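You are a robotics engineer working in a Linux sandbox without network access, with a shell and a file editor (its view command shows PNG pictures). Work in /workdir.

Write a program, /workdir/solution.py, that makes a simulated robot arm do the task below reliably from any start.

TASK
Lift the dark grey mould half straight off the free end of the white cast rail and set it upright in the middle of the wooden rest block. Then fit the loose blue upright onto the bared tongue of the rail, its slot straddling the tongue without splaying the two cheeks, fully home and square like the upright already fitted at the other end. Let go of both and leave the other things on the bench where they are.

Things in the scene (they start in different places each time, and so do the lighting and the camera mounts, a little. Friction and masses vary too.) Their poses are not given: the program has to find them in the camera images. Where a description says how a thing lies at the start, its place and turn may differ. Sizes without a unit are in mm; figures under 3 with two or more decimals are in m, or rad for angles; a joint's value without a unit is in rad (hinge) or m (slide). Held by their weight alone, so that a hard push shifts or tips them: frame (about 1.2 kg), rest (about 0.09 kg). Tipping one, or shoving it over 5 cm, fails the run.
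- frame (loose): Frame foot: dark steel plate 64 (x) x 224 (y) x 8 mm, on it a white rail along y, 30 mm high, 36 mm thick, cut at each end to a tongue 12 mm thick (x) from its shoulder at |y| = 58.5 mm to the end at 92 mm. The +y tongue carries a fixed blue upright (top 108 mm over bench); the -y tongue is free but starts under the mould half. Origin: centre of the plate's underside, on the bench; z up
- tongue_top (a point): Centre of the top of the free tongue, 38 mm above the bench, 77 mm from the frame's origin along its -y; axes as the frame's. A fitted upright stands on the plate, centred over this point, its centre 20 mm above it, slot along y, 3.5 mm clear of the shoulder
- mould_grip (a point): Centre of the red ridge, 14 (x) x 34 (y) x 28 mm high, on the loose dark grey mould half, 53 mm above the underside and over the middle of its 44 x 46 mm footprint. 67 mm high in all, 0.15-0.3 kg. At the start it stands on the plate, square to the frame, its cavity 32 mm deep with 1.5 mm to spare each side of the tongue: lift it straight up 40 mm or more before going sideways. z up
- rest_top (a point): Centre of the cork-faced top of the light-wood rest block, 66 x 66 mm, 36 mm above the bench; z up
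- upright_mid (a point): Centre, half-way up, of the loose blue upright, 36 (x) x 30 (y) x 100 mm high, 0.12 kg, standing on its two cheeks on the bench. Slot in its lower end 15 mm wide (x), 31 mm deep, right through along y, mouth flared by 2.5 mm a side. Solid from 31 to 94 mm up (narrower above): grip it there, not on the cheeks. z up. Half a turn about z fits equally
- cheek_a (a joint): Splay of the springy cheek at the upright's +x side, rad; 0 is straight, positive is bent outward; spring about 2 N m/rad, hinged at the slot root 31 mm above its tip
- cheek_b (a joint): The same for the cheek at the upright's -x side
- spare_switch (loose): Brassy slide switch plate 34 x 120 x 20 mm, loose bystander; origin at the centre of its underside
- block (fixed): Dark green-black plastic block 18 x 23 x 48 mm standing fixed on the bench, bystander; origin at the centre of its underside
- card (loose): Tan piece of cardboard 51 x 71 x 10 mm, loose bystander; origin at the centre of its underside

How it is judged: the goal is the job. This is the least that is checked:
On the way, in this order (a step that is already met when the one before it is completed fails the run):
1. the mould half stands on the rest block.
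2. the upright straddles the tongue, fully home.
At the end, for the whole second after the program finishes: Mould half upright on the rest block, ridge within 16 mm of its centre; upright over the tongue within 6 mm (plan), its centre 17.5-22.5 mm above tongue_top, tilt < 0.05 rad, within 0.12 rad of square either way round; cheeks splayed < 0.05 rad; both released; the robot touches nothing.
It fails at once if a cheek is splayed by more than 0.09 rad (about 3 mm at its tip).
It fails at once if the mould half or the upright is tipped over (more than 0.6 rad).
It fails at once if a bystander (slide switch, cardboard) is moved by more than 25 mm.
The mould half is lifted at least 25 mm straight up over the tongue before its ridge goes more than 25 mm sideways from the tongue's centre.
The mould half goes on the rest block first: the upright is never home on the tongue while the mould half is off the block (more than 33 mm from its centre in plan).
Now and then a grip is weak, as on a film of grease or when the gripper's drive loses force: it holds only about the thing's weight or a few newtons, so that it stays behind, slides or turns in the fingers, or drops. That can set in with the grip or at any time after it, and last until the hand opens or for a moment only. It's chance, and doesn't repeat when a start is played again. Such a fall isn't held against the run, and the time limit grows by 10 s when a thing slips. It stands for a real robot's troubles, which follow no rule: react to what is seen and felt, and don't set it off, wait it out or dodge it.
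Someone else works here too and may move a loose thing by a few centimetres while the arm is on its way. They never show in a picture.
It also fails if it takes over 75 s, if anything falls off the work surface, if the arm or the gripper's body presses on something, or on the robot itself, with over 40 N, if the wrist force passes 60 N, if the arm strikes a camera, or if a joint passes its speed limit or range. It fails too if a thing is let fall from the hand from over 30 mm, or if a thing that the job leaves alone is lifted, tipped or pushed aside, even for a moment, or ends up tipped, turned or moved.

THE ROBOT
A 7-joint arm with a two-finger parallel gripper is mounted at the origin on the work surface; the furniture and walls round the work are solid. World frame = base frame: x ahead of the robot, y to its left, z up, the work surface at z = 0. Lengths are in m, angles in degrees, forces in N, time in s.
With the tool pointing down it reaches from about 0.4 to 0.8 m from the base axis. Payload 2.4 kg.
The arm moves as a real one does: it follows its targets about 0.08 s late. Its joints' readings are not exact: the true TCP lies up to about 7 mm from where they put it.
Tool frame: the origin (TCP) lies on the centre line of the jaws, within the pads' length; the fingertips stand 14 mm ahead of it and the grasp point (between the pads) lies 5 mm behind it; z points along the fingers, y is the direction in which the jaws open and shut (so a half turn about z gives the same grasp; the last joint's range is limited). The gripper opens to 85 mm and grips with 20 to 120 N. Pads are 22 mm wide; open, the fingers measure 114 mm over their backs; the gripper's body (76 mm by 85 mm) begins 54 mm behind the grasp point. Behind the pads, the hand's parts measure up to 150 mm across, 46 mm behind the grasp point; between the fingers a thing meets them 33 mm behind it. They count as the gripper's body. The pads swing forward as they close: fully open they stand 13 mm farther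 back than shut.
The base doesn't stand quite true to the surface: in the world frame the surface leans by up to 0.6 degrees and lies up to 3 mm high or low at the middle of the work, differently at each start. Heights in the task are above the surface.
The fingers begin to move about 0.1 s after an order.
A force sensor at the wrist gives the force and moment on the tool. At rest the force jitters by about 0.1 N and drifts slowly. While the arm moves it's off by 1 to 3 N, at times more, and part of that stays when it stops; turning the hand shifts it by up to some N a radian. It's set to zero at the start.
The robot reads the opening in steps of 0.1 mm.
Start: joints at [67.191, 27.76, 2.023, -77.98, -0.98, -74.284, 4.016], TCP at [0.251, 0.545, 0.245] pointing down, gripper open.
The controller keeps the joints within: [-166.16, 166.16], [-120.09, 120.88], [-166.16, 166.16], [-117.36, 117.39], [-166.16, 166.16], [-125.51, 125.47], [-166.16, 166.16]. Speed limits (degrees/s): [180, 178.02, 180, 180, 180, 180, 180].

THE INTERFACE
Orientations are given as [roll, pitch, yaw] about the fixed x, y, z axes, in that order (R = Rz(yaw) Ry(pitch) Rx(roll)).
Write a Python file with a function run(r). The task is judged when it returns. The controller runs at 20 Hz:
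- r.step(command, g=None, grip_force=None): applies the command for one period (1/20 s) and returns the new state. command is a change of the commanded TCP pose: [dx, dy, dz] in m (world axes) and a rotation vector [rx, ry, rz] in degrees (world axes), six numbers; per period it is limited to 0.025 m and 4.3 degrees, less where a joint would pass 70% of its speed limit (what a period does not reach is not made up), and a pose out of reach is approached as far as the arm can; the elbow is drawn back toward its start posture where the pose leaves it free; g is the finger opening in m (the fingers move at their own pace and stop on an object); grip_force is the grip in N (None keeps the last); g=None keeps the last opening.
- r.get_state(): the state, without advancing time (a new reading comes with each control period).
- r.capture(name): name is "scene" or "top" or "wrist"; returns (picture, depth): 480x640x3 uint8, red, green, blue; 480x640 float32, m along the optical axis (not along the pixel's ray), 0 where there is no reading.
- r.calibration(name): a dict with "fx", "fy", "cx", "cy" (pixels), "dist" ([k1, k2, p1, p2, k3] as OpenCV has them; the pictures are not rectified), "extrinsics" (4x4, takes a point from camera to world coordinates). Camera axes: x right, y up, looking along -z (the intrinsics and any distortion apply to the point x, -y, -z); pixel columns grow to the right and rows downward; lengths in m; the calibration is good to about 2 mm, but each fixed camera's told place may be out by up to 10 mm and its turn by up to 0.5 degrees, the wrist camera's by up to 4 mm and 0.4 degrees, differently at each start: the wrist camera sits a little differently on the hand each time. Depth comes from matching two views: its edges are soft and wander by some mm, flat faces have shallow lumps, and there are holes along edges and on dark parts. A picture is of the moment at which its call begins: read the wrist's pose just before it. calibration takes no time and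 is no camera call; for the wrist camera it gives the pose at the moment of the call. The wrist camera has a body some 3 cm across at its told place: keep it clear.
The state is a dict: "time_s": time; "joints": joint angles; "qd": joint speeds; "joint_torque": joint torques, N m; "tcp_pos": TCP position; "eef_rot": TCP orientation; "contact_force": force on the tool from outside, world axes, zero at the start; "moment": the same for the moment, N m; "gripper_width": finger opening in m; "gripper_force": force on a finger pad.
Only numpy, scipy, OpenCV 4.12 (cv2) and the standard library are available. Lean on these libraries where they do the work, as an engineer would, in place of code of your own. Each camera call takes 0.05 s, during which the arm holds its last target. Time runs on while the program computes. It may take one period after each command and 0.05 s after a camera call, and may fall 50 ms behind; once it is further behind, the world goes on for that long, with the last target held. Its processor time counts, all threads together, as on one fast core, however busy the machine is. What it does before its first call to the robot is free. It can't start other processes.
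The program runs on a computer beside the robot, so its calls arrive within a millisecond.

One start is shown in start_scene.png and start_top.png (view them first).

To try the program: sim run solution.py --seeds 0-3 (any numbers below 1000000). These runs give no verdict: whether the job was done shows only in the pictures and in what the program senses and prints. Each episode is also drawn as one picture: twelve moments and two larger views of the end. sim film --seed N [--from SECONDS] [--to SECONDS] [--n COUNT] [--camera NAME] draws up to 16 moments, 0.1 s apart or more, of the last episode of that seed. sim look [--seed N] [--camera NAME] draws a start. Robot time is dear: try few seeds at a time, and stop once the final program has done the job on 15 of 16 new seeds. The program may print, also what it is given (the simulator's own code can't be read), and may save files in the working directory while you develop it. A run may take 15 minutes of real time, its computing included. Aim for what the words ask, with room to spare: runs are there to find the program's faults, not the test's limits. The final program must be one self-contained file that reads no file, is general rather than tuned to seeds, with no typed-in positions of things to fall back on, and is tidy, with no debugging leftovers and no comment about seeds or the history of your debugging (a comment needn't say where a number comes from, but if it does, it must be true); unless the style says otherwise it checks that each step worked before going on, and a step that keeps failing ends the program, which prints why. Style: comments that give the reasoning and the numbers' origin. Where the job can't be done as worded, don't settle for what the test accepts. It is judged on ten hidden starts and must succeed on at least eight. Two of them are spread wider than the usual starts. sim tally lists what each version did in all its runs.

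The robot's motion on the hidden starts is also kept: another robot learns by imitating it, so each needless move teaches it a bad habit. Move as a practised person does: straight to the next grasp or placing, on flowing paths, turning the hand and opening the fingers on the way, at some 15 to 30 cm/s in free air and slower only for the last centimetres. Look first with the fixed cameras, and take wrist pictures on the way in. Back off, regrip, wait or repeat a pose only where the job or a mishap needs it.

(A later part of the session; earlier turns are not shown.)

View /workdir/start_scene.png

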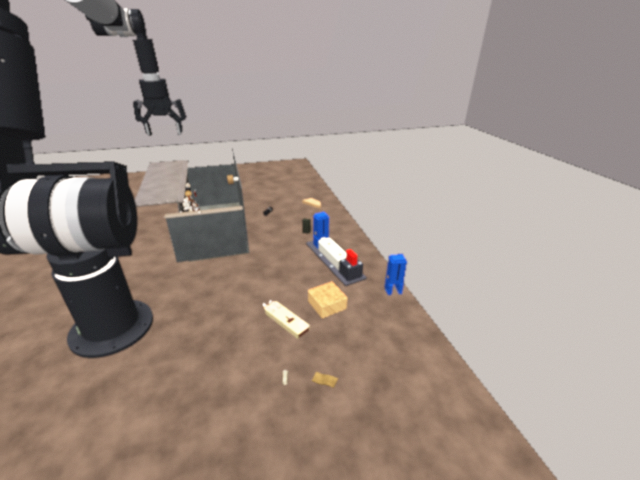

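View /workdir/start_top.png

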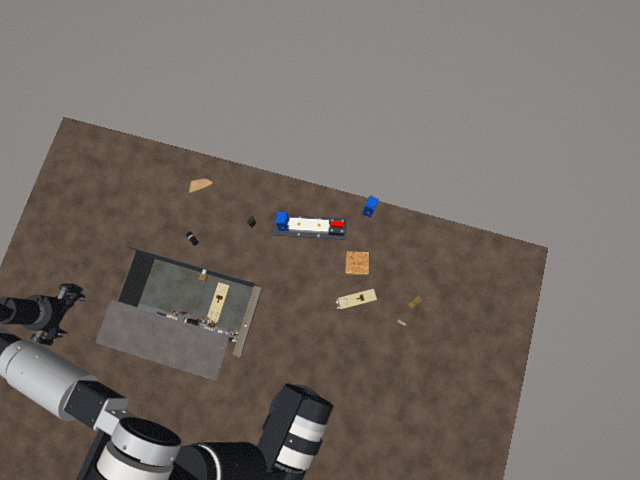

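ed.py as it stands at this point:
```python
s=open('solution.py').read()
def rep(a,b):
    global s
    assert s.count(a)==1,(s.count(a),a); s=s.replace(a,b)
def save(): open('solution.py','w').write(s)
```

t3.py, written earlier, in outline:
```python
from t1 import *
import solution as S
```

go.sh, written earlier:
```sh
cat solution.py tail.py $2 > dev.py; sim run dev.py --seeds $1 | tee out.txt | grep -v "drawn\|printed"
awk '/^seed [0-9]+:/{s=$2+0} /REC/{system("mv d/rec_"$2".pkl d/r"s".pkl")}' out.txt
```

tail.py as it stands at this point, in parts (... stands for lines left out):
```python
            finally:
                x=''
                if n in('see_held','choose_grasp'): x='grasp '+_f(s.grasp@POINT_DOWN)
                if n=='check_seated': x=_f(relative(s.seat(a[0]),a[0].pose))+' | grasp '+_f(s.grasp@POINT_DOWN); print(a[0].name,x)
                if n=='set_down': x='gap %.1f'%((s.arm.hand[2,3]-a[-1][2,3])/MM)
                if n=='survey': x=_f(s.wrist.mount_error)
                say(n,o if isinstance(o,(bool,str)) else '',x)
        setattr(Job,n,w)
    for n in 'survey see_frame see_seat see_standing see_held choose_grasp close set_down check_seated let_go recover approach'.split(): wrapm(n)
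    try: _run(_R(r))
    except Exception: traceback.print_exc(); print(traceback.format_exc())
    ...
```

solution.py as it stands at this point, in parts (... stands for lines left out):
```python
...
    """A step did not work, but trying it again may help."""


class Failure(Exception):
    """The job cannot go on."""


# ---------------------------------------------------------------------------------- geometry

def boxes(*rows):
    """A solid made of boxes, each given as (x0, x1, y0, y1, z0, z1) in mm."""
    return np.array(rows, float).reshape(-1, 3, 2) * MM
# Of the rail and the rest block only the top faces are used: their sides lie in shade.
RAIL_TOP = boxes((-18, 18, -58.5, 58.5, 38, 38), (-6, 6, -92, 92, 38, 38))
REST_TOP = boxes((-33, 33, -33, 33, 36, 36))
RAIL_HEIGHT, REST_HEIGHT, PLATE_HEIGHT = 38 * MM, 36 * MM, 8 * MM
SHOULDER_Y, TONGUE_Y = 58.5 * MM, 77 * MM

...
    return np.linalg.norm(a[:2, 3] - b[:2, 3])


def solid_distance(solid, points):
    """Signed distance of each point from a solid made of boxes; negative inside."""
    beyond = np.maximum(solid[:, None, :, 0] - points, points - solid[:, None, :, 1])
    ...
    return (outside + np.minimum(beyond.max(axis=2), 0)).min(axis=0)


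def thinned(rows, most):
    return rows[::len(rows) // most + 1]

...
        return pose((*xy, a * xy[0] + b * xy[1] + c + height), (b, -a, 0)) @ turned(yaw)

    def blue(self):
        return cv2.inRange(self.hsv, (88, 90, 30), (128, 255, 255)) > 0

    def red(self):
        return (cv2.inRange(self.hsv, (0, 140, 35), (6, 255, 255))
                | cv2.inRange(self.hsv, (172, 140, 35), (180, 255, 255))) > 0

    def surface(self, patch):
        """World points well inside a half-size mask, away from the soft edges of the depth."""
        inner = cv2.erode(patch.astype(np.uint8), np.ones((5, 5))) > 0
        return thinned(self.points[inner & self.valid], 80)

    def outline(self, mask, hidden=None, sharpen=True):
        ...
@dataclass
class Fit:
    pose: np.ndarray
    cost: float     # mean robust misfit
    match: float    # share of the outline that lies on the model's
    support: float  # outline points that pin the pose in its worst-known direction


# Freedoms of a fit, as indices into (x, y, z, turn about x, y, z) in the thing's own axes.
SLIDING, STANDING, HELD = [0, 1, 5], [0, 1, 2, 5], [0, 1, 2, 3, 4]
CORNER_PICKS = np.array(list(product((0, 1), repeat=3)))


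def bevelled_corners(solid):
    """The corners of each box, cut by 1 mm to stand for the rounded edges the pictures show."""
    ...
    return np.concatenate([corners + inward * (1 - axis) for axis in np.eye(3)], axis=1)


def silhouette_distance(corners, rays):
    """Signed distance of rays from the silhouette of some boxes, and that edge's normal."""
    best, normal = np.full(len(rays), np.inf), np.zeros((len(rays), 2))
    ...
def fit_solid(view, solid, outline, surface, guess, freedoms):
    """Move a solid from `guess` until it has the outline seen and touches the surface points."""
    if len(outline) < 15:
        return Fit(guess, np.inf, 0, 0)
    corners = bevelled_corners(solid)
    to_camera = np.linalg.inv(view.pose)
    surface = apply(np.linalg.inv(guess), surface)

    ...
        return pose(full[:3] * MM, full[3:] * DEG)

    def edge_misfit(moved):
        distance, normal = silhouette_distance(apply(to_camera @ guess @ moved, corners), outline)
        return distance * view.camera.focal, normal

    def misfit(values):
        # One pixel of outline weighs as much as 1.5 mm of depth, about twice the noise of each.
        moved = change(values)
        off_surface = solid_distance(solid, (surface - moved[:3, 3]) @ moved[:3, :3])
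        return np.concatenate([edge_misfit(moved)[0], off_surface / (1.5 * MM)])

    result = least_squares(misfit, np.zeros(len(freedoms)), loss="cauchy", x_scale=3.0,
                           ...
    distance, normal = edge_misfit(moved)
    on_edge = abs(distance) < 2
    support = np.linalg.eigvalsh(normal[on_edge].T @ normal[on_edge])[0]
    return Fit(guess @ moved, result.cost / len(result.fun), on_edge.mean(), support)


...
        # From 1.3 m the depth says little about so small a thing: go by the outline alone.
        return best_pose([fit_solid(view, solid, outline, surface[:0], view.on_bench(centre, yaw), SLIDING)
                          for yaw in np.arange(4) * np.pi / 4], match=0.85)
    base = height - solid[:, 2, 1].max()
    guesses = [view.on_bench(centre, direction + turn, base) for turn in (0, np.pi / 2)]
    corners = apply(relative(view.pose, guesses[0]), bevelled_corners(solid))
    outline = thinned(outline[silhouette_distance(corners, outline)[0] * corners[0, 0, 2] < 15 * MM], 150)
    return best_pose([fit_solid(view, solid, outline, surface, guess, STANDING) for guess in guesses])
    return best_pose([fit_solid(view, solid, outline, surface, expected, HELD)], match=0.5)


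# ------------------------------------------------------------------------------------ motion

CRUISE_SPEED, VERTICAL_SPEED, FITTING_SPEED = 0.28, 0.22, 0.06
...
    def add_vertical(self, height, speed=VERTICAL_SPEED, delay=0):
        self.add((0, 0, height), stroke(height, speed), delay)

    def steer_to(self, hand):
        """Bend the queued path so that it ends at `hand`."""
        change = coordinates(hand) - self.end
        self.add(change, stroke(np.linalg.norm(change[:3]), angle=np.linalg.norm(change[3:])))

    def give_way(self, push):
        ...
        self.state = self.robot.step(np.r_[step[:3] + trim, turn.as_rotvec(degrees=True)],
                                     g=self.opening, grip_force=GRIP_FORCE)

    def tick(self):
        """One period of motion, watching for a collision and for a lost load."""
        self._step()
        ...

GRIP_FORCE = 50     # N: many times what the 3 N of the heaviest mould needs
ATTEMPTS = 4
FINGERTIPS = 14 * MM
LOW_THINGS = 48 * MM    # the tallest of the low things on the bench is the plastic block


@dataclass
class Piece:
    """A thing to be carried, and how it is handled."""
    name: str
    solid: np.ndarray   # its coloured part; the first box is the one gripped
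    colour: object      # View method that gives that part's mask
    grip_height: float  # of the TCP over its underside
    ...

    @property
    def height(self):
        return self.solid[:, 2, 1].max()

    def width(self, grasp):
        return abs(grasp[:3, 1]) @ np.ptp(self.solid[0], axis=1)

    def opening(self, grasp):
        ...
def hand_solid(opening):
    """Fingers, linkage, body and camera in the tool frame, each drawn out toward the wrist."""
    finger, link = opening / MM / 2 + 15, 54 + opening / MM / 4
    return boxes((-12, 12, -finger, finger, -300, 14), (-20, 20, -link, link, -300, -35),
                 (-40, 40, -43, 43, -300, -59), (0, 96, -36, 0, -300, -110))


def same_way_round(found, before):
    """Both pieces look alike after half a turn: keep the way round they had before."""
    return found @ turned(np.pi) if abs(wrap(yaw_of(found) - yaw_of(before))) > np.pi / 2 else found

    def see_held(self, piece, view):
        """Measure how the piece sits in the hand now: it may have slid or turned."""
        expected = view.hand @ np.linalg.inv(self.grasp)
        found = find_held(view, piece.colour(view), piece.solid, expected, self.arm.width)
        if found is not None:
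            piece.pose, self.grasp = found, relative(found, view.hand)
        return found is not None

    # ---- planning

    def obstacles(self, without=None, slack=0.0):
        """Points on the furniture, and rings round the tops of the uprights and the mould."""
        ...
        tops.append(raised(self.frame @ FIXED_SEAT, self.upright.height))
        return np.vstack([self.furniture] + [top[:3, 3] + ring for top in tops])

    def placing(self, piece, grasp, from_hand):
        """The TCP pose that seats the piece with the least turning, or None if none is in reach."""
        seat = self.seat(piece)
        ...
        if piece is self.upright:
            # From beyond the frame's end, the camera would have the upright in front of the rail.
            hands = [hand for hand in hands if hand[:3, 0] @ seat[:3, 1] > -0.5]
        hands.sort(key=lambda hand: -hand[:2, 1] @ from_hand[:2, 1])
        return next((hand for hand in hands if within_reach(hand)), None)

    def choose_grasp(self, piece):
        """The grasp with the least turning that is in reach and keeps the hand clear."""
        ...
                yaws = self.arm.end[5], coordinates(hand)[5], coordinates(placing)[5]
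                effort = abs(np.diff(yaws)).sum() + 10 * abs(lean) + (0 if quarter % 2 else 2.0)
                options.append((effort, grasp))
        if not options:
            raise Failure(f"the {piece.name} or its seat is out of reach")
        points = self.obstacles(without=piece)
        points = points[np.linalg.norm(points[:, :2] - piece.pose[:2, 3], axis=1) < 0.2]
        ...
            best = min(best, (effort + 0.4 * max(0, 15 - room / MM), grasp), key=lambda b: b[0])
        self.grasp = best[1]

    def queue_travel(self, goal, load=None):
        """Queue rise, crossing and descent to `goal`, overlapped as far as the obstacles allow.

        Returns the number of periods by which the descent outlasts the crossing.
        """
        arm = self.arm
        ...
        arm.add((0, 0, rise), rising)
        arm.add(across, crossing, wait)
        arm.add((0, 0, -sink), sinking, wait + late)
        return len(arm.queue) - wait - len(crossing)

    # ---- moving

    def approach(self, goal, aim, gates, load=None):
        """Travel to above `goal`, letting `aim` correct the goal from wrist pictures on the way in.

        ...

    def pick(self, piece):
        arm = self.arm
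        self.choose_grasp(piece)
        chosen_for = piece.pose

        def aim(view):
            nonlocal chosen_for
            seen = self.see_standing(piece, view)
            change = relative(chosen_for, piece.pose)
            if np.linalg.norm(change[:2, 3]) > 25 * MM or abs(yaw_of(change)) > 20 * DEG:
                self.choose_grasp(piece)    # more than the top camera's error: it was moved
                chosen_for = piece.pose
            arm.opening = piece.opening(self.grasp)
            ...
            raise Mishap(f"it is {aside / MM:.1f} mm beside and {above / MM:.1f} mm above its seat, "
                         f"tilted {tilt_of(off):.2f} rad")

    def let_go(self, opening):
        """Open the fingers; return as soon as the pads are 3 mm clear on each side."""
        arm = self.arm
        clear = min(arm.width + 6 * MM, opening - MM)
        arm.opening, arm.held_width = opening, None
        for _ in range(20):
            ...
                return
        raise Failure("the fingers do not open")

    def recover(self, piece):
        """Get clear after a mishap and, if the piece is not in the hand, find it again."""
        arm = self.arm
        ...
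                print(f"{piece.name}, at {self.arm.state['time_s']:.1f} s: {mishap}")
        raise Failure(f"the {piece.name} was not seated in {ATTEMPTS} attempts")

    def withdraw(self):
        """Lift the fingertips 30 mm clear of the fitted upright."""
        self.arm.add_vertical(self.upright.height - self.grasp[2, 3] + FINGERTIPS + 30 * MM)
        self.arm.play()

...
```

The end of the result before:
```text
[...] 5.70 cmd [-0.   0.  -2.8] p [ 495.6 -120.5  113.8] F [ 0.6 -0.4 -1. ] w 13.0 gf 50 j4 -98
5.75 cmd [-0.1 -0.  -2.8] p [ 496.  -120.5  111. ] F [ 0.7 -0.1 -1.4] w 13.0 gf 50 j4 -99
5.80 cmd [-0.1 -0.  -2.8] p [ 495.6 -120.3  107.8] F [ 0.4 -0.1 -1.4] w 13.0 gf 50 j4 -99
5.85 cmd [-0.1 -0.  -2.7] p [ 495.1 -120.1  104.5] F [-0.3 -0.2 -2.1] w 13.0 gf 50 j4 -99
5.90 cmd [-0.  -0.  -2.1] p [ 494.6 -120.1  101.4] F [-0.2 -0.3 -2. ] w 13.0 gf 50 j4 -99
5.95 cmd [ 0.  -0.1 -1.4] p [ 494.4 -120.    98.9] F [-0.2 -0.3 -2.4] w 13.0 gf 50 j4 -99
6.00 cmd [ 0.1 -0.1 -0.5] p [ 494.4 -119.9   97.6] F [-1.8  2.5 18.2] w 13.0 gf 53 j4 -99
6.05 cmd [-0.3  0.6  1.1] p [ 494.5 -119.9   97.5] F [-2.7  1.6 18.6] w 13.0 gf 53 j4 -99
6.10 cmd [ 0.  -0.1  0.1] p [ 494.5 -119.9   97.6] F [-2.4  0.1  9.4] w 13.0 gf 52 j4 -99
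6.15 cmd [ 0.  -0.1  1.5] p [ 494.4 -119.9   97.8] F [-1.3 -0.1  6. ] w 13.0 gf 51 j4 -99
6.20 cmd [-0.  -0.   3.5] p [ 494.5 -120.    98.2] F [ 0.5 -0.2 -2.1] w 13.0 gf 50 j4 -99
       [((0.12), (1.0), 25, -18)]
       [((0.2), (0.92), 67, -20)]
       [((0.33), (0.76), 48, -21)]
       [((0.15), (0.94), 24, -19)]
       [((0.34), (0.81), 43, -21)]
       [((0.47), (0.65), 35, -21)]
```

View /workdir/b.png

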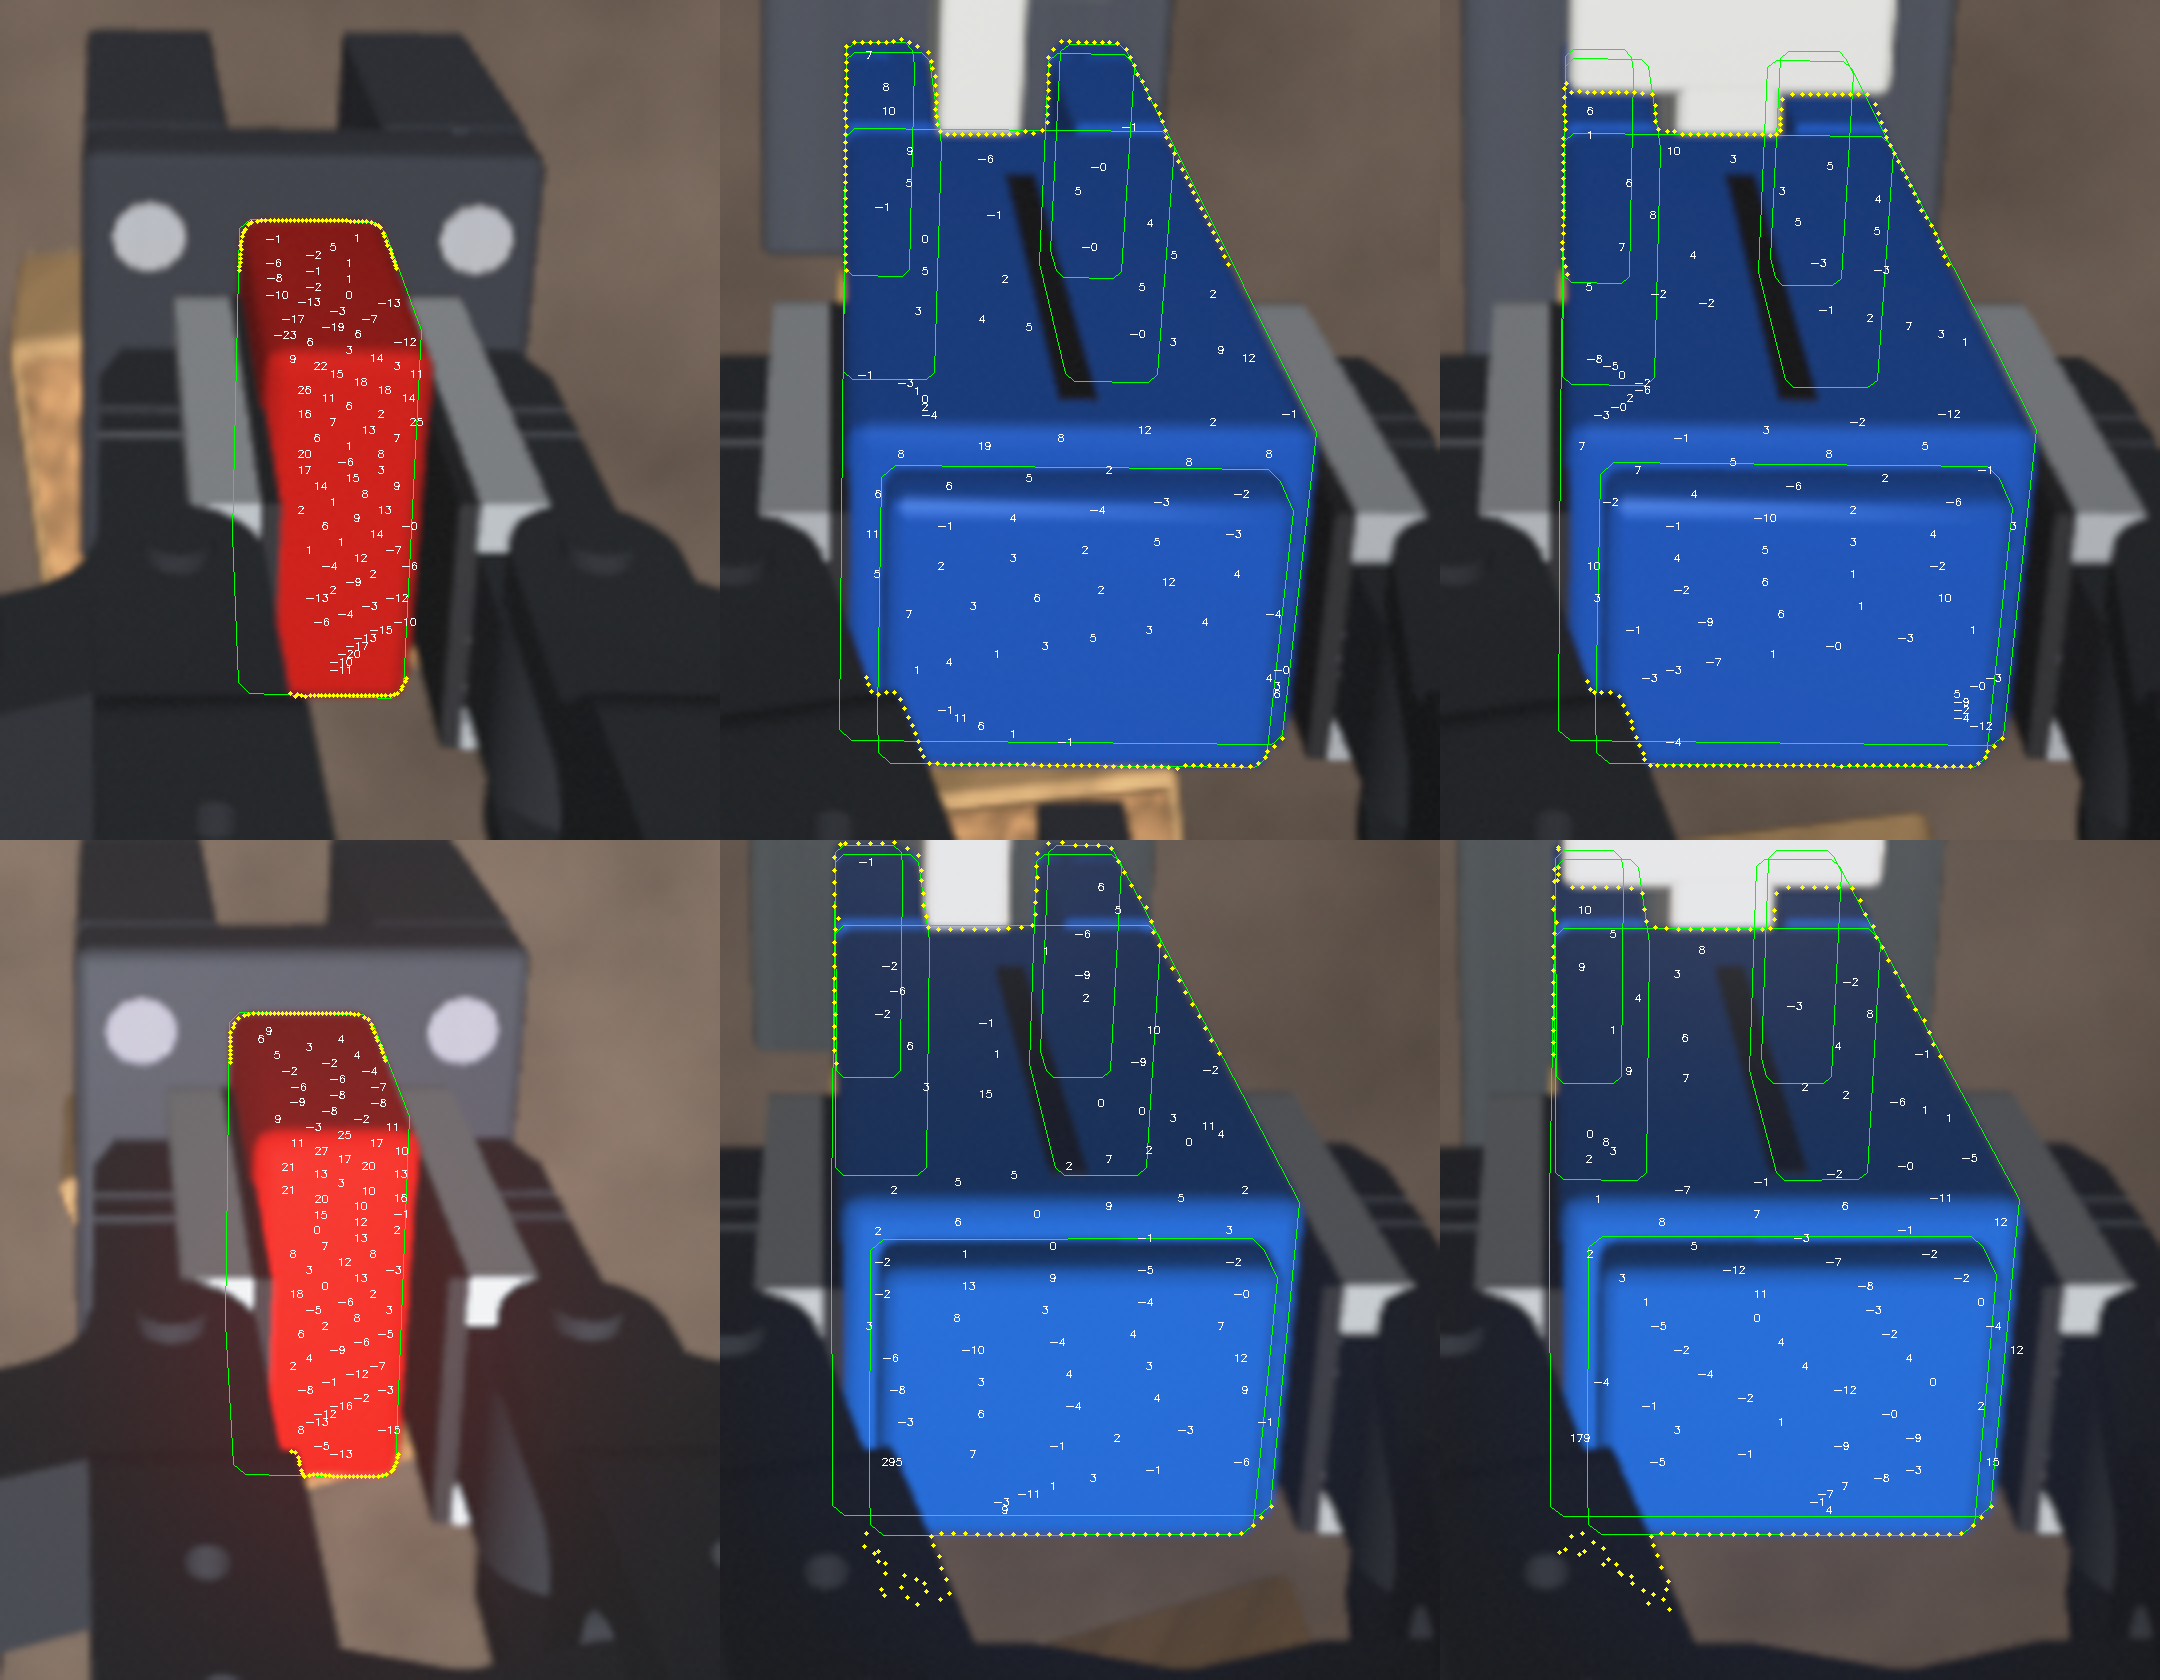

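```bash
cd /workdir; python3 - <<'E'
from ed import *
rep('''        return cv2.inRange(self.hsv, (88, 90, 30), (128, 255, 255)) > 0
''','''        return self._coloured((88, 128))
''')
rep('''        return (cv2.inRange(self.hsv, (0, 140, 35), (6, 255, 255))
                | cv2.inRange(self.hsv, (172, 140, 35), (180, 255, 255))) > 0
''','''        return self._coloured((0, 6), 140) | self._coloured((172, 180), 140)

    def _coloured(self, hues, saturation=90):
        """Pixels of some hue, but not the black fingers, which glare tints faintly."""
        tinted = cv2.inRange(self.hsv, (hues[0], saturation, 0), (hues[1], 255, 255)) > 0
        return tinted & (cv2.absdiff(self.picture[..., 0], self.picture[..., 2]) > 28)
''')
rep("self.points[inner & self.valid], 80)","self.points[inner & self.valid], 200)")
rep("        # One pixel of outline weighs as much as 1.5 mm of depth, about twice the noise of each.","        # One pixel of outline weighs as much as 1 mm of depth: about twice the noise of each.")
rep("off_surface / (1.5 * MM)","off_surface / MM")
save()
E
cat > t4.py <<'E'
from t3 import *
S.best_pose=lambda f,**k:(C.append(min(x.cost for x in f)),bp(f,**k))[1]
np.set_printoptions(precision=2,linewidth=200)
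VV=[load(i) for i in range(6)]
def bv(c):
    def f(solid):
        corners = solid[:, np.arange(3), CORNER_PICKS]
        cc=np.array(c,float)[:,None,None] if len(c)==len(solid) else 1
        inward = np.sign(solid.mean(axis=2)[:, None] - corners) * MM*cc
        return np.concatenate([corners + inward * (1 - axis) for axis in np.eye(3)], axis=1)
    return f
def ev(tag,solid,c,col,h,w):
    global C
    S.bevelled_corners=bv(c);C=[];R=[]
    for i,V in enumerate(VV):
        for v in [v for v in V if abs(v.state['gripper_width']-w)<.0006][:2]:
            G=pose((0,0,h))@turned(np.pi/2)@POINT_DOWN
            if i==5 and w>.03: continue
            E=v.hand@np.linalg.inv(G);T=relative(E,find_held(v,col(v),solid,E,w));R.append(np.r_[T[:3,3]/MM,Rotation.from_matrix(T[:3,:3]).as_rotvec(degrees=True)[:2]])
    print(tag,'%.3f'%np.mean(C),np.mean(R,0),np.std(R,0))
for z0 in (39,38,37):
  for b in (1,1.5,2): ev((z0,b),boxes((-7,7,-17,17,z0,67)),[b],View.red,.057,.013)
for cap in (3,3.5):
 for b in (1,1.5,2):
  for bc in (1,2):
    U=UPRIGHT.copy();U[1,:2]=np.array([[-18+cap,18-cap],[-15+cap,15-cap]])*MM;ev((cap,b,bc),U,[b,b,bc,bc,bc,bc],View.blue,.076,.0353)
E
OMP_NUM_THREADS=1 python3 t4.py
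```

```text
(39, 1) 0.185 [ 1.32 -2.37  0.57 -2.01 -1.95] [0.35 0.64 0.51 0.63 0.38]
(39, 1.5) 0.119 [ 0.7  -1.35  0.61 -0.93 -1.03] [0.31 0.51 0.52 0.5  0.37]
(39, 2) 0.140 [-0.58 -0.49  0.75 -0.05  0.75] [0.35 0.37 0.54 0.33 0.44]
(38, 1) 0.230 [ 1.72 -3.37  0.71 -2.89 -2.37] [0.36 0.96 0.49 0.85 0.39]
(38, 1.5) 0.153 [ 1.15 -2.59  0.64 -2.11 -1.51] [0.37 0.57 0.51 0.52 0.44]
(38, 2) 0.128 [-0.07 -1.43  0.73 -0.84  0.21] [0.32 0.41 0.53 0.36 0.44]
(37, 1) 0.279 [ 1.62 -3.08  0.68 -2.73 -2.28] [0.53 1.54 0.52 1.18 0.51]
(37, 1.5) 0.199 [ 1.62 -3.73  0.74 -3.24 -2.04] [0.42 0.79 0.49 0.72 0.5 ]
(37, 2) 0.149 [ 0.35 -2.56  0.74 -1.92 -0.22] [0.31 0.48 0.52 0.45 0.39]
(3, 1, 1) 0.164 [ 0.45  0.34  0.65 -0.15 -0.56] [0.33 0.54 0.17 0.1  0.2 ]
(3, 1, 2) 0.195 [ 0.49  0.75  0.62  0.14 -0.58] [0.33 0.54 0.17 0.1  0.21]
(3, 1.5, 1) 0.154 [ 0.41  0.52  0.86  0.11 -0.36] [0.36 0.52 0.17 0.1  0.26]
(3, 1.5, 2) 0.179 [ 0.45  0.91  0.83  0.39 -0.38] [0.35 0.53 0.17 0.1  0.25]
(3, 2, 1) 0.170 [ 0.36  0.77  1.07  0.41 -0.06] [0.38 0.5  0.17 0.11 0.26]
(3, 2, 2) 0.182 [ 0.4   1.15  1.03  0.7  -0.08] [0.37 0.51 0.16 0.11 0.25]
(3.5, 1, 1) 0.174 [ 0.42  0.48  0.91  0.09 -0.51] [0.33 0.54 0.17 0.1  0.22]
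(3.5, 1, 2) 0.204 [ 0.46  0.89  0.88  0.37 -0.53] [0.33 0.54 0.17 0.09 0.22]
(3.5, 1.5, 1) 0.181 [ 0.38  0.7   1.13  0.38 -0.29] [0.36 0.52 0.17 0.1  0.26]
(3.5, 1.5, 2) 0.202 [ 0.43  1.07  1.09  0.65 -0.31] [0.35 0.53 0.16 0.1  0.23]
(3.5, 2, 1) 0.213 [ 0.34  0.94  1.36  0.67 -0.01] [0.37 0.5  0.16 0.11 0.23]
(3.5, 2, 2) 0.219 [ 0.37  1.36  1.3   0.99 -0.02] [0.36 0.51 0.16 0.12 0.21]
```

```bash
cd /workdir; python3 - <<'E'
from ed import *
import ed,re
def between(a,b,new):
    i=ed.s.index(a);j=ed.s.index(b,i);ed.s=ed.s[:i]+new+ed.s[j:]
between('def boxes(*rows):','RAIL_HEIGHT, REST','''class Solid:
    """A shape made of boxes, each given as (x0, x1, y0, y1, z0, z1) in mm.

    `bevel` (mm) is cut off every edge of the silhouette, to stand for rounded edges.
    """

    def __init__(self, *rows, bevel=1.0):
        self.boxes = np.array(rows, float).reshape(-1, 3, 2) * MM
        self.top = self.boxes[:, 2, 1].max()
        sharp = self.boxes[:, np.arange(3), list(product((0, 1), repeat=3))]
        inward = np.sign(self.boxes.mean(axis=2)[:, None] - sharp) * bevel * MM
        self.corners = np.concatenate([sharp + inward * (1 - axis) for axis in np.eye(3)], axis=1)

    def distance(self, points):
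        """Signed distance of each point from the surface; negative inside."""
        beyond = np.maximum(self.boxes[:, None, :, 0] - points, points - self.boxes[:, None, :, 1])
        outside = np.linalg.norm(np.maximum(beyond, 0), axis=2)
        return (outside + np.minimum(beyond.max(axis=2), 0)).min(axis=0)


# The two bevels were fitted to wrist pictures; the cap's width and the flare's length are
# estimates from such pictures.
RIDGE = Solid((-7, 7, -17, 17, 39, 67), bevel=1.8)
UPRIGHT = Solid((-18, 18, -15, 15, 31, 94), (-15, 15, -12, 12, 94, 100),    # body and cap
                (7.5, 18, -15, 15, 4, 35), (-18, -7.5, -15, 15, 4, 35),     # cheeks
                (9.5, 18, -15, 15, 0, 8), (-18, -9.5, -15, 15, 0, 8),       # their flared tips
                bevel=1.1)
# Of the rail and the rest block only the top faces are used: their sides lie in shade.
RAIL_TOP = Solid((-18, 18, -58.5, 58.5, 38, 38), (-6, 6, -92, 92, 38, 38))
REST_TOP = Solid((-33, 33, -33, 33, 36, 36))
''')
between('def solid_distance(','def thinned','')
between('CORNER_PICKS = ','def silhouette_distance','\n\n')
rep('SLIDING, STANDING, HELD = [0, 1, 5], [0, 1, 2, 5], [0, 1, 2, 3, 4]','SLIDING, STANDING, FREE = [0, 1, 5], [0, 1, 2, 5], [0, 1, 2, 3, 4, 5]')
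rep("    corners = bevelled_corners(solid)\n","")
rep("        distance, normal = silhouette_distance(apply(to_camera @ guess @ moved, corners), outline)","        corners = apply(to_camera @ guess @ moved, solid.corners)\n        distance, normal = silhouette_distance(corners, outline)")
rep("solid_distance(solid, (surface","solid.distance((surface")
rep("height - solid[:, 2, 1].max()","height - solid.top")
between("    corners = apply(relative(view.pose, guesses[0])","# ------------------------------------------------------------------------------------ motion",'''    corners = apply(relative(view.pose, guesses[0]), solid.corners)
    own = silhouette_distance(corners, outline)[0] * corners[0, 0, 2] < 15 * MM
    outline, surface = thinned(outline[own], 150), thinned(surface, 100)
    fit = min((fit_solid(view, solid, outline, surface, guess, STANDING) for guess in guesses),
              key=lambda f: f.cost)
    if fit.match < 0.85:
        # After a drop it may lean on the edge of the plate or of the block.
        leaning = fit_solid(view, solid, outline, surface, fit.pose, FREE)
        if leaning.match > 0.9 and tilt_of(leaning.pose) < 0.6:
            fit = leaning
    return best_pose([fit], match=0.7)


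def find_held(view, mask, solid, grasp, opening):
    """The pose of a thing between the fingers, or None if it is nowhere near where it was."""
    expected = view.hand @ np.linalg.inv(grasp)
    for blob in patches(mask, 300):
        surface = view.surface(blob[::2, ::2])
        surface = surface[solid.distance(apply(np.linalg.inv(expected), surface)) < 25 * MM]
        if len(surface) > 30:
            break
    else:
        return None
    # Where the pads cover the thing, the outline is theirs.
    gap = opening / MM / 2
    pads = Solid((-11, 11, gap, gap + 8, -24, 14), (-11, 11, -gap - 8, -gap, -24, 14))
    corners = apply(relative(view.pose, view.hand), pads.corners)
    outline = view.outline(blob)
    outline = outline[silhouette_distance(corners, outline)[0] * view.camera.focal > 4]
    # Between flat pads it can only slide, which the depth of its top shows at once, or turn
    # about the jaws' axis.
    top = np.percentile(apply(np.linalg.inv(expected), surface)[:, 2], 85)
    freedoms = [0, 1, 2, 3 + np.argmax(abs(grasp[:2, 1]))]
    rough = fit_solid(view, solid, outline, surface, expected @ pose((0, 0, top - solid.top)), freedoms)
    if rough.match < 0.5:
        return None
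    # Fit again without the false edges, such as the shoulder's in front of the cheeks.
    return best_pose([fit_solid(view, solid, outline[rough.on_edge], surface, rough.pose, freedoms)])


''')
between("    cost: float     # mean robust","# Freedoms of a fit",'''    cost: float             # mean robust misfit
    on_edge: np.ndarray     # which outline points lie on the model's outline
    support: float          # how many of them pin the pose in its worst-known direction

    @property
    def match(self):
        return self.on_edge.sum() / max(len(self.on_edge), 1)


''')
rep("Fit(guess, np.inf, 0, 0)","Fit(guess, np.inf, np.zeros(len(outline), bool), 0)")
rep("on_edge.mean(), support)","on_edge, support)")
between("    def tick(self):","    def brake",'''    def tick(self, expect_contact=False):
        """One period of motion, watching for a collision and for a lost load."""
        limit = max(COLLISION_FORCE, np.linalg.norm(self.force) + 1)    # backing off is allowed
        self._step()
        if not expect_contact and np.linalg.norm(self.force) > limit:
            self.halt()
            raise Mishap("the hand ran into something")
        if self.held_width is not None and self.width < self.held_width - 4 * MM:
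            self.held_width = None
            self.brake()
            raise Dropped("it slipped out of the fingers")

''')
rep('''class Failure(Exception):''','''class Dropped(Mishap):
    """The load has left the fingers."""


class Failure(Exception):''')
rep("    solid: np.ndarray   #","    solid: Solid        #")
rep("return self.solid[:, 2, 1].max()","return self.solid.top")
rep("np.ptp(self.solid[0], axis=1)","np.ptp(self.solid.boxes[0], axis=1)")
rep("    return boxes((-12","    return Solid((-12")
rep("FINGERTIPS = 14 * MM\n","FINGERTIPS = 14 * MM\nRELEASE_OPENING = 58 * MM   # also the usual opening for the upright, so the fingers move only once\n")
rep('''        expected = view.hand @ np.linalg.inv(self.grasp)
        found = find_held(view, piece.colour(view), piece.solid, expected, self.arm.width)''','''        found = find_held(view, piece.colour(view), piece.solid, self.grasp, self.arm.width)''')
rep('''    def placing(self''','''    def crowding(self, piece, hand, opening):
        """The cost, in rad of turning, of a TCP pose that brings the hand close to an obstacle."""
        points = self.obstacles(without=piece)
        points = points[np.linalg.norm(points[:, :2] - hand[:2, 3], axis=1) < 0.2]
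        room = hand_solid(opening).distance(apply(np.linalg.inv(hand), points)).min(initial=1)
        # Less room than the fixed cameras' error (15 mm) soon outweighs any detour.
        return 0.4 * max(0, 15 - room / MM)

    def placing(self''')
rep('''        hands.sort(key=lambda hand: -hand[:2, 1] @ from_hand[:2, 1])
        return next((hand for hand in hands if within_reach(hand)), None)
''','''        options = [(abs(yaw_of(hand @ np.linalg.inv(from_hand))), hand) for hand in hands]
        return cheapest(options, lambda hand: (self.crowding(piece, hand, RELEASE_OPENING)
                                               if within_reach(hand) else np.inf))
''')
between("        if not options:\n","    def queue_travel",'''        grasp = cheapest(options, lambda g: self.crowding(piece, piece.pose @ g, piece.opening(g)))
        if grasp is None:
            raise Failure(f"the {piece.name} or its seat is out of reach")
        self.grasp = grasp

''')
rep('''def same_way_round''','''def cheapest(options, surcharge):
    """Of (cost, choice) pairs, the choice that costs least with its surcharge; None if none is finite."""
    least, best = np.inf, None
    for cost, choice in sorted(options, key=lambda option: option[0]):
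        if cost >= least:
            break
        cost += surcharge(choice)
        if cost < least:
            least, best = cost, choice
    return best


def same_way_round''')
rep("        Returns the number of periods by which the descent outlasts the crossing.","        Returns how many periods will be left in the queue when the crossing begins and ends.")
rep("return len(arm.queue) - wait - len(crossing)","return len(arm.queue) - wait, len(arm.queue) - wait - len(crossing)")
between("    def approach(self","    def let_go",'''    def home_in(self, goal, aim, gates, tail):
        """Finish the queued travel, letting `aim` correct the goal from wrist pictures on the way in.

        A gate is passed in motion if its picture confirms the goal. If it does not (someone has
        moved the thing), the hand shifts over at that height and looks again.
        """
        arm = self.arm
        arm.play(leave=tail + 8)    # some 5 cm out, the goal comes into view
        seen = aim(self.wrist.look())
        if seen is not None:
            goal = seen
            arm.steer_to(raised(goal, gates[0][0]))
        above, leave = gates[0][0], min(tail + 3, 6)
        for height, tolerance in gates:
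            if height < above:
                arm.add_vertical(height - above, FITTING_SPEED)
                above, leave = height, 3
            for _ in range(ATTEMPTS):
                arm.play(leave)
                seen, leave = aim(self.wrist.look()), 1
                if seen is not None:
                    shift, goal = plan_distance(seen, goal), seen
                    turn = np.linalg.norm((coordinates(goal) - arm.end)[3:])
                    arm.steer_to(raised(goal, height))
                    # Turned by 5 degrees, the 30 mm long slot would use up its play at the ends.
                    if shift < tolerance and turn < 5 * DEG:
                        break
            else:
                raise Mishap("the wrist pictures do not confirm the goal")
        return goal

    def reach_for(self, piece):
        """Bring the open hand to just above the piece."""
        self.choose_grasp(piece)
        chosen_for = piece.pose

        def aim(view):
            nonlocal chosen_for
            seen = self.see_standing(piece, view)
            change = relative(chosen_for, piece.pose)
            if np.linalg.norm(change[:2, 3]) > 15 * MM or abs(yaw_of(change)) > 20 * DEG:
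                self.choose_grasp(piece)    # it was moved: reach and room may be different now
                chosen_for = piece.pose
            self.arm.opening = piece.opening(self.grasp)
            return piece.pose @ self.grasp if seen else None

        # The last look is taken with the fingertips still 20 mm above the piece.
        hover = piece.height - piece.grip_height + FINGERTIPS + 20 * MM
        goal = piece.pose @ self.grasp
        _, tail = self.queue_travel(raised(goal, hover))
        self.home_in(goal, aim, ((hover, 6 * MM),), tail)

    def grip(self, piece):
        """Go down round the piece and close on it."""
        arm = self.arm
        arm.steer_to(piece.pose @ self.grasp, 0.6 * VERTICAL_SPEED)
        free = arm.force[2]
        while len(arm.queue) > 1:   # the fingers start 0.1 s after their order
            arm.tick()
            if arm.force[2] - free > 8:
                arm.halt()
                raise Mishap("a finger landed on something")
        open_width, arm.opening, arm.trimming = arm.width, 0.0, False
        arm.tick()
        unloaded = arm.force
        if piece is self.mould:
            self.update_from_top(self.top.look())   # costs no time while the fingers close
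        for _ in range(25):
            before = arm.width
            arm.tick()
            if before - arm.width < 0.3 * MM and arm.width < open_width - 3 * MM:
                break
        arm.trimming = True
        if abs(arm.width - piece.width(self.grasp)) > 3 * MM:
            raise Mishap(f"the fingers closed to {arm.width / MM:.1f} mm, which is not its width")
        arm.held_width = arm.width
        if plan_distance(piece.pose, self.frame @ TONGUE_SEAT) < 10 * MM:
            # Slide it up the tongue gently: a brisk start swerves by 2 mm and drags the frame.
            arm.add_vertical(RAIL_HEIGHT - PLATE_HEIGHT, FITTING_SPEED)
            while len(arm.queue) > 5:   # the journey's faster rise takes over from here
                arm.tick()
                arm.give_way(arm.force - unloaded)

    def check_lifted(self, piece):
        """Before going sideways, see that the piece came along. If it slides, put it back."""
        stood, taken = piece.pose, self.grasp
        if not self.see_held(piece, self.wrist.look()):
            return  # an empty hand shows in the finger opening
        slip = taken @ np.linalg.inv(self.grasp)
        # A sound grip measures within about 1.5 mm and 1 degree of the planned one.
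        if self.grasp[2, 3] - taken[2, 3] > 4 * MM or tilt_of(slip) > 5 * DEG:
            self.arm.brake()
            self.arm.play()
            self.see_held(piece, self.wrist.look())
            self.set_down(stood @ self.grasp)
            self.let_go(piece.opening(self.grasp))
            piece.pose = stood
            raise Mishap("it slid in the fingers and was put back")

    def place(self, piece, just_gripped):
        def aim(view):
            if self.see_held(piece, view) and self.see_seat(piece, view):
                return self.placing(piece, self.grasp, goal)
            return None

        goal = self.placing(piece, self.grasp, self.arm.hand)
        if goal is None:
            raise Failure(f"the seat of the {piece.name} is out of reach")
        crossing, tail = self.queue_travel(raised(goal, piece.gates[0][0]), load=piece)
        if just_gripped:
            self.arm.play(leave=crossing)
            self.check_lifted(piece)
        goal = self.home_in(goal, aim, piece.gates, tail)
        self.set_down(goal)
        view = self.wrist.look()
        self.see_seat(piece, view)
        if not self.see_held(piece, view):
            raise Mishap("it cannot be seen in the hand")
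        if not self.is_seated(piece):
            raise Mishap("it stopped short of its seat or beside it")
        self.let_go(RELEASE_OPENING)

    def set_down(self, goal):
        """Lower the load until something carries it, giving way to any sideways push."""
        arm = self.arm
        # The pictures give the seat's height to about 1.5 mm: creep from 3 mm above it to 3 below.
        arm.steer_to(raised(goal, 3 * MM), FITTING_SPEED)
        steps = round(6 * MM / (CREEP_SPEED * TICK))
        arm.add((0, 0, -6 * MM), np.full(steps, 1 / steps), len(arm.queue) - 2)
        readings = [arm.force]
        while len(arm.queue):
            arm.tick(expect_contact=True)
            push = arm.force - np.median(readings, axis=0)
            if len(readings) < 5:
                readings.append(arm.force)      # still in free air: this is the load's weight
            # The sensor is off by up to 3 N in motion, at times more: near the seat little more
            # than that counts as contact, higher up it takes twice as much.
            near_seat = arm.hand[2, 3] - goal[2, 3] < 3 * MM
            if push[2] > (3.5 if near_seat else 7) or np.linalg.norm(push) > COLLISION_FORCE:
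                arm.halt()
                break
            arm.give_way(push)
        arm.trimming = False

''')
rep('''    # ---- planning
''','''    def is_seated(self, piece):
        """Whether the piece was last seen in place, by limits at or inside those of the task."""
        off = relative(self.seat(piece), piece.pose)
        aside, above = np.linalg.norm(off[:2, 3]), abs(off[2, 3])
        if piece is self.mould:
            return aside < 8 * MM and above < 3.5 * MM and tilt_of(off) < 0.1
        return (aside < 3 * MM and above < 2.5 * MM and tilt_of(off) < 0.04
                and abs(wrap(yaw_of(off), np.pi)) < 0.06)

    # ---- planning
''')
rep('''    def steer_to(self, hand):''','''    def steer_to(self, hand, speed=CRUISE_SPEED):''')
rep("stroke(np.linalg.norm(change[:3]), angle=np.linalg.norm(change[3:]))","stroke(np.linalg.norm(change[:3]), speed, np.linalg.norm(change[3:]))")
between("    def recover(self","    def withdraw",'''    def find_again(self, piece):
        """After a mishap with the hand empty: look from here and, failing that, from higher up."""
        arm = self.arm
        self.let_go(RELEASE_OPENING, fully=True)
        if self.see_standing(piece, self.wrist.look()):
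            return
        # The fingers hide what lies behind the TCP, so stand 50 mm back, 0.2 m above the bench.
        lookout = pose((*piece.pose[:2, 3], 0.2)) @ turned(arm.end[5]) @ pose((-50 * MM, 0, 0))
        self.queue_travel(lookout @ POINT_DOWN)
        arm.play()
        if not self.see_standing(piece, self.wrist.look()):
            raise Failure(f"the {piece.name} has fallen over or is nowhere near where it was")

    def transfer(self, piece):
        """Carry a piece to its seat, carrying on from wherever a mishap leaves it."""
        arm = self.arm
        for attempt in range(ATTEMPTS):
            try:
                empty = arm.held_width is None
                if not empty:
                    # Back out to where the seat can be seen, and aim again.
                    clear = (self.seat(piece) @ self.grasp)[2, 3] + piece.gates[0][0]
                    arm.add_vertical(max(0, clear - arm.end[2]), FITTING_SPEED)
                    arm.play()
                    arm.trimming = True
                else:
                    if attempt:
                        self.find_again(piece)
                        if self.is_seated(piece):
                            return
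                    self.choose_grasp(piece)
                    off = coordinates(piece.pose @ self.grasp) - arm.end
                    # If it only stayed behind, the open hand is still right above it.
                    if np.linalg.norm(off[:2]) > 8 * MM or np.linalg.norm(off[3:]) > 10 * DEG:
                        self.reach_for(piece)
                    self.grip(piece)
                self.place(piece, just_gripped=empty)
                return
            except Mishap as mishap:
                print(f"{piece.name}, at {arm.state['time_s']:.1f} s: {mishap}")
                if isinstance(mishap, Dropped):
                    piece.pose = pose((*arm.hand[:2, 3], 0)) @ turned(yaw_of(piece.pose))
        raise Failure(f"the {piece.name} was not seated in {ATTEMPTS} attempts")

''')
rep('''        self.choose_grasp(piece)
        chosen_for''','''        chosen_for''')
rep('''    def let_go(self, opening):
        """Open the fingers; return as soon as the pads are 3 mm clear on each side."""''','''    def let_go(self, opening, fully=False):
        """Open the fingers. Unless `fully`, go on as soon as the pads are 3 mm clear on each side."""''')
rep("clear = min(arm.width + 6 * MM, opening - MM)","clear = min(opening - MM, np.inf if fully else arm.width + 6 * MM)")
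rep("self.arm.add_vertical(self.upright.height - self.grasp[2, 3] + FINGERTIPS + 30 * MM)","clear = self.upright.pose[2, 3] + self.upright.height + FINGERTIPS + 30 * MM\n        self.arm.add_vertical(max(0, clear - self.arm.end[2]))")
save()
t=open('tail.py').read().replace("close set_down check_seated let_go recover approach","grip set_down is_seated let_go find_again home_in check_lifted").replace("n=='check_seated'","n=='is_seated'").replace("(bool,str)","(bool,np.bool_,str)")
open('tail.py','w').write(t)
E
bash go.sh 1-2;  bash go.sh 5-8
```

```text
seed 1: ran (15.15 s)
  peaks (forces smoothed over 0.04 s; joint_speed as a share of its limit): {'wrist_N': 9.45, 'joint_speed': 0.28}
    mould half (0.4 0.6 0.7) yaw 0.3 tilt 0.5 | grasp (0.0 0.1 55.9) yaw 90.0 tilt 0.1
    upright (0.7 -0.2 0.3) yaw 0.1 tilt 0.5 | grasp (0.0 0.3 75.3) yaw 90.0 tilt 0.5
    Done: the mould half is on the rest block and the upright is home.
    REC 86609399 t=13.85
seed 2: ran (14.37 s, 0.07 s of it while the program computed)
  peaks (forces smoothed over 0.04 s; joint_speed as a share of its limit): {'wrist_N': 11.24, 'joint_speed': 0.43}; upsets: ['rest was moved 19 mm at 3.0 s']
    mould half (-0.2 0.4 0.3) yaw 172.1 tilt 0.4 | grasp (-0.1 0.3 56.3) yaw 90.0 tilt 0.6
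    upright (0.0 -0.3 0.1) yaw -0.2 tilt 0.5 | grasp (-0.5 0.0 75.5) yaw 90.0 tilt 0.6
    Done: the mould half is on the rest block and the upright is home.
    REC 82874471 t=13.00
2 run
seed 5: ran (15.61 s, 0.06 s of it while the program computed)
  peaks (forces smoothed over 0.04 s; joint_speed as a share of its limit): {'wrist_N': 9.02, 'joint_speed': 0.47}
    mould half (0.7 -0.2 0.6) yaw 174.5 tilt 0.2 | grasp (0.1 0.5 56.2) yaw 90.0 tilt 1.1
    upright (0.2 -0.3 0.2) yaw -180.0 tilt 0.3 | grasp (-0.3 1.0 75.5) yaw -90.0 tilt 9.6
    Done: the mould half is on the rest block and the upright is home.
    REC 92151695 t=14.25
seed 6: ran (15.43 s, 0.08 s of it while the program computed)
  peaks (forces smoothed over 0.04 s; joint_speed as a share of its limit): {'wrist_N': 11.57, 'joint_speed': 0.34}
    mould half (-1.4 -0.8 0.5) yaw -25.3 tilt 0.4 | grasp (0.1 0.2 56.3) yaw 90.0 tilt 0.0
    upright (-0.6 -0.5 0.4) yaw -179.9 tilt 0.3 | grasp (-0.1 0.6 74.9) yaw -90.0 tilt 0.2
    Done: the mould half is on the rest block and the upright is home.
    REC 91481180 t=14.05
seed 7: ran (14.95 s, 0.05 s of it while the program computed)
  peaks (forces smoothed over 0.04 s; joint_speed as a share of its limit): {'wrist_N': 9.0, 'joint_speed': 0.56}
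    mould half (-0.2 -0.8 0.8) yaw -99.1 tilt 0.6 | grasp (-0.1 0.4 56.4) yaw 90.0 tilt 0.1
    upright (-0.2 0.1 0.6) yaw -0.0 tilt 0.1 | grasp (0.1 0.1 75.4) yaw -0.0 tilt 10.2
    Done: the mould half is on the rest block and the upright is home.
    REC 84764474 t=13.65
seed 8: ran (14.35 s)
  peaks (forces smoothed over 0.04 s; joint_speed as a share of its limit): {'wrist_N': 8.42, 'joint_speed': 0.45}; upsets: ['rest was moved 16 mm at 5.4 s']
    mould half (-0.5 0.4 0.3) yaw -82.7 tilt 0.0 | grasp (-0.0 0.5 56.7) yaw 90.0 tilt 0.7
    upright (0.1 -0.6 0.1) yaw -0.1 tilt 0.5 | grasp (-0.1 1.2 75.1) yaw 90.0 tilt 0.7
    Done: the mould half is on the rest block and the upright is home.
    REC 87982938 t=13.05
4 run
```

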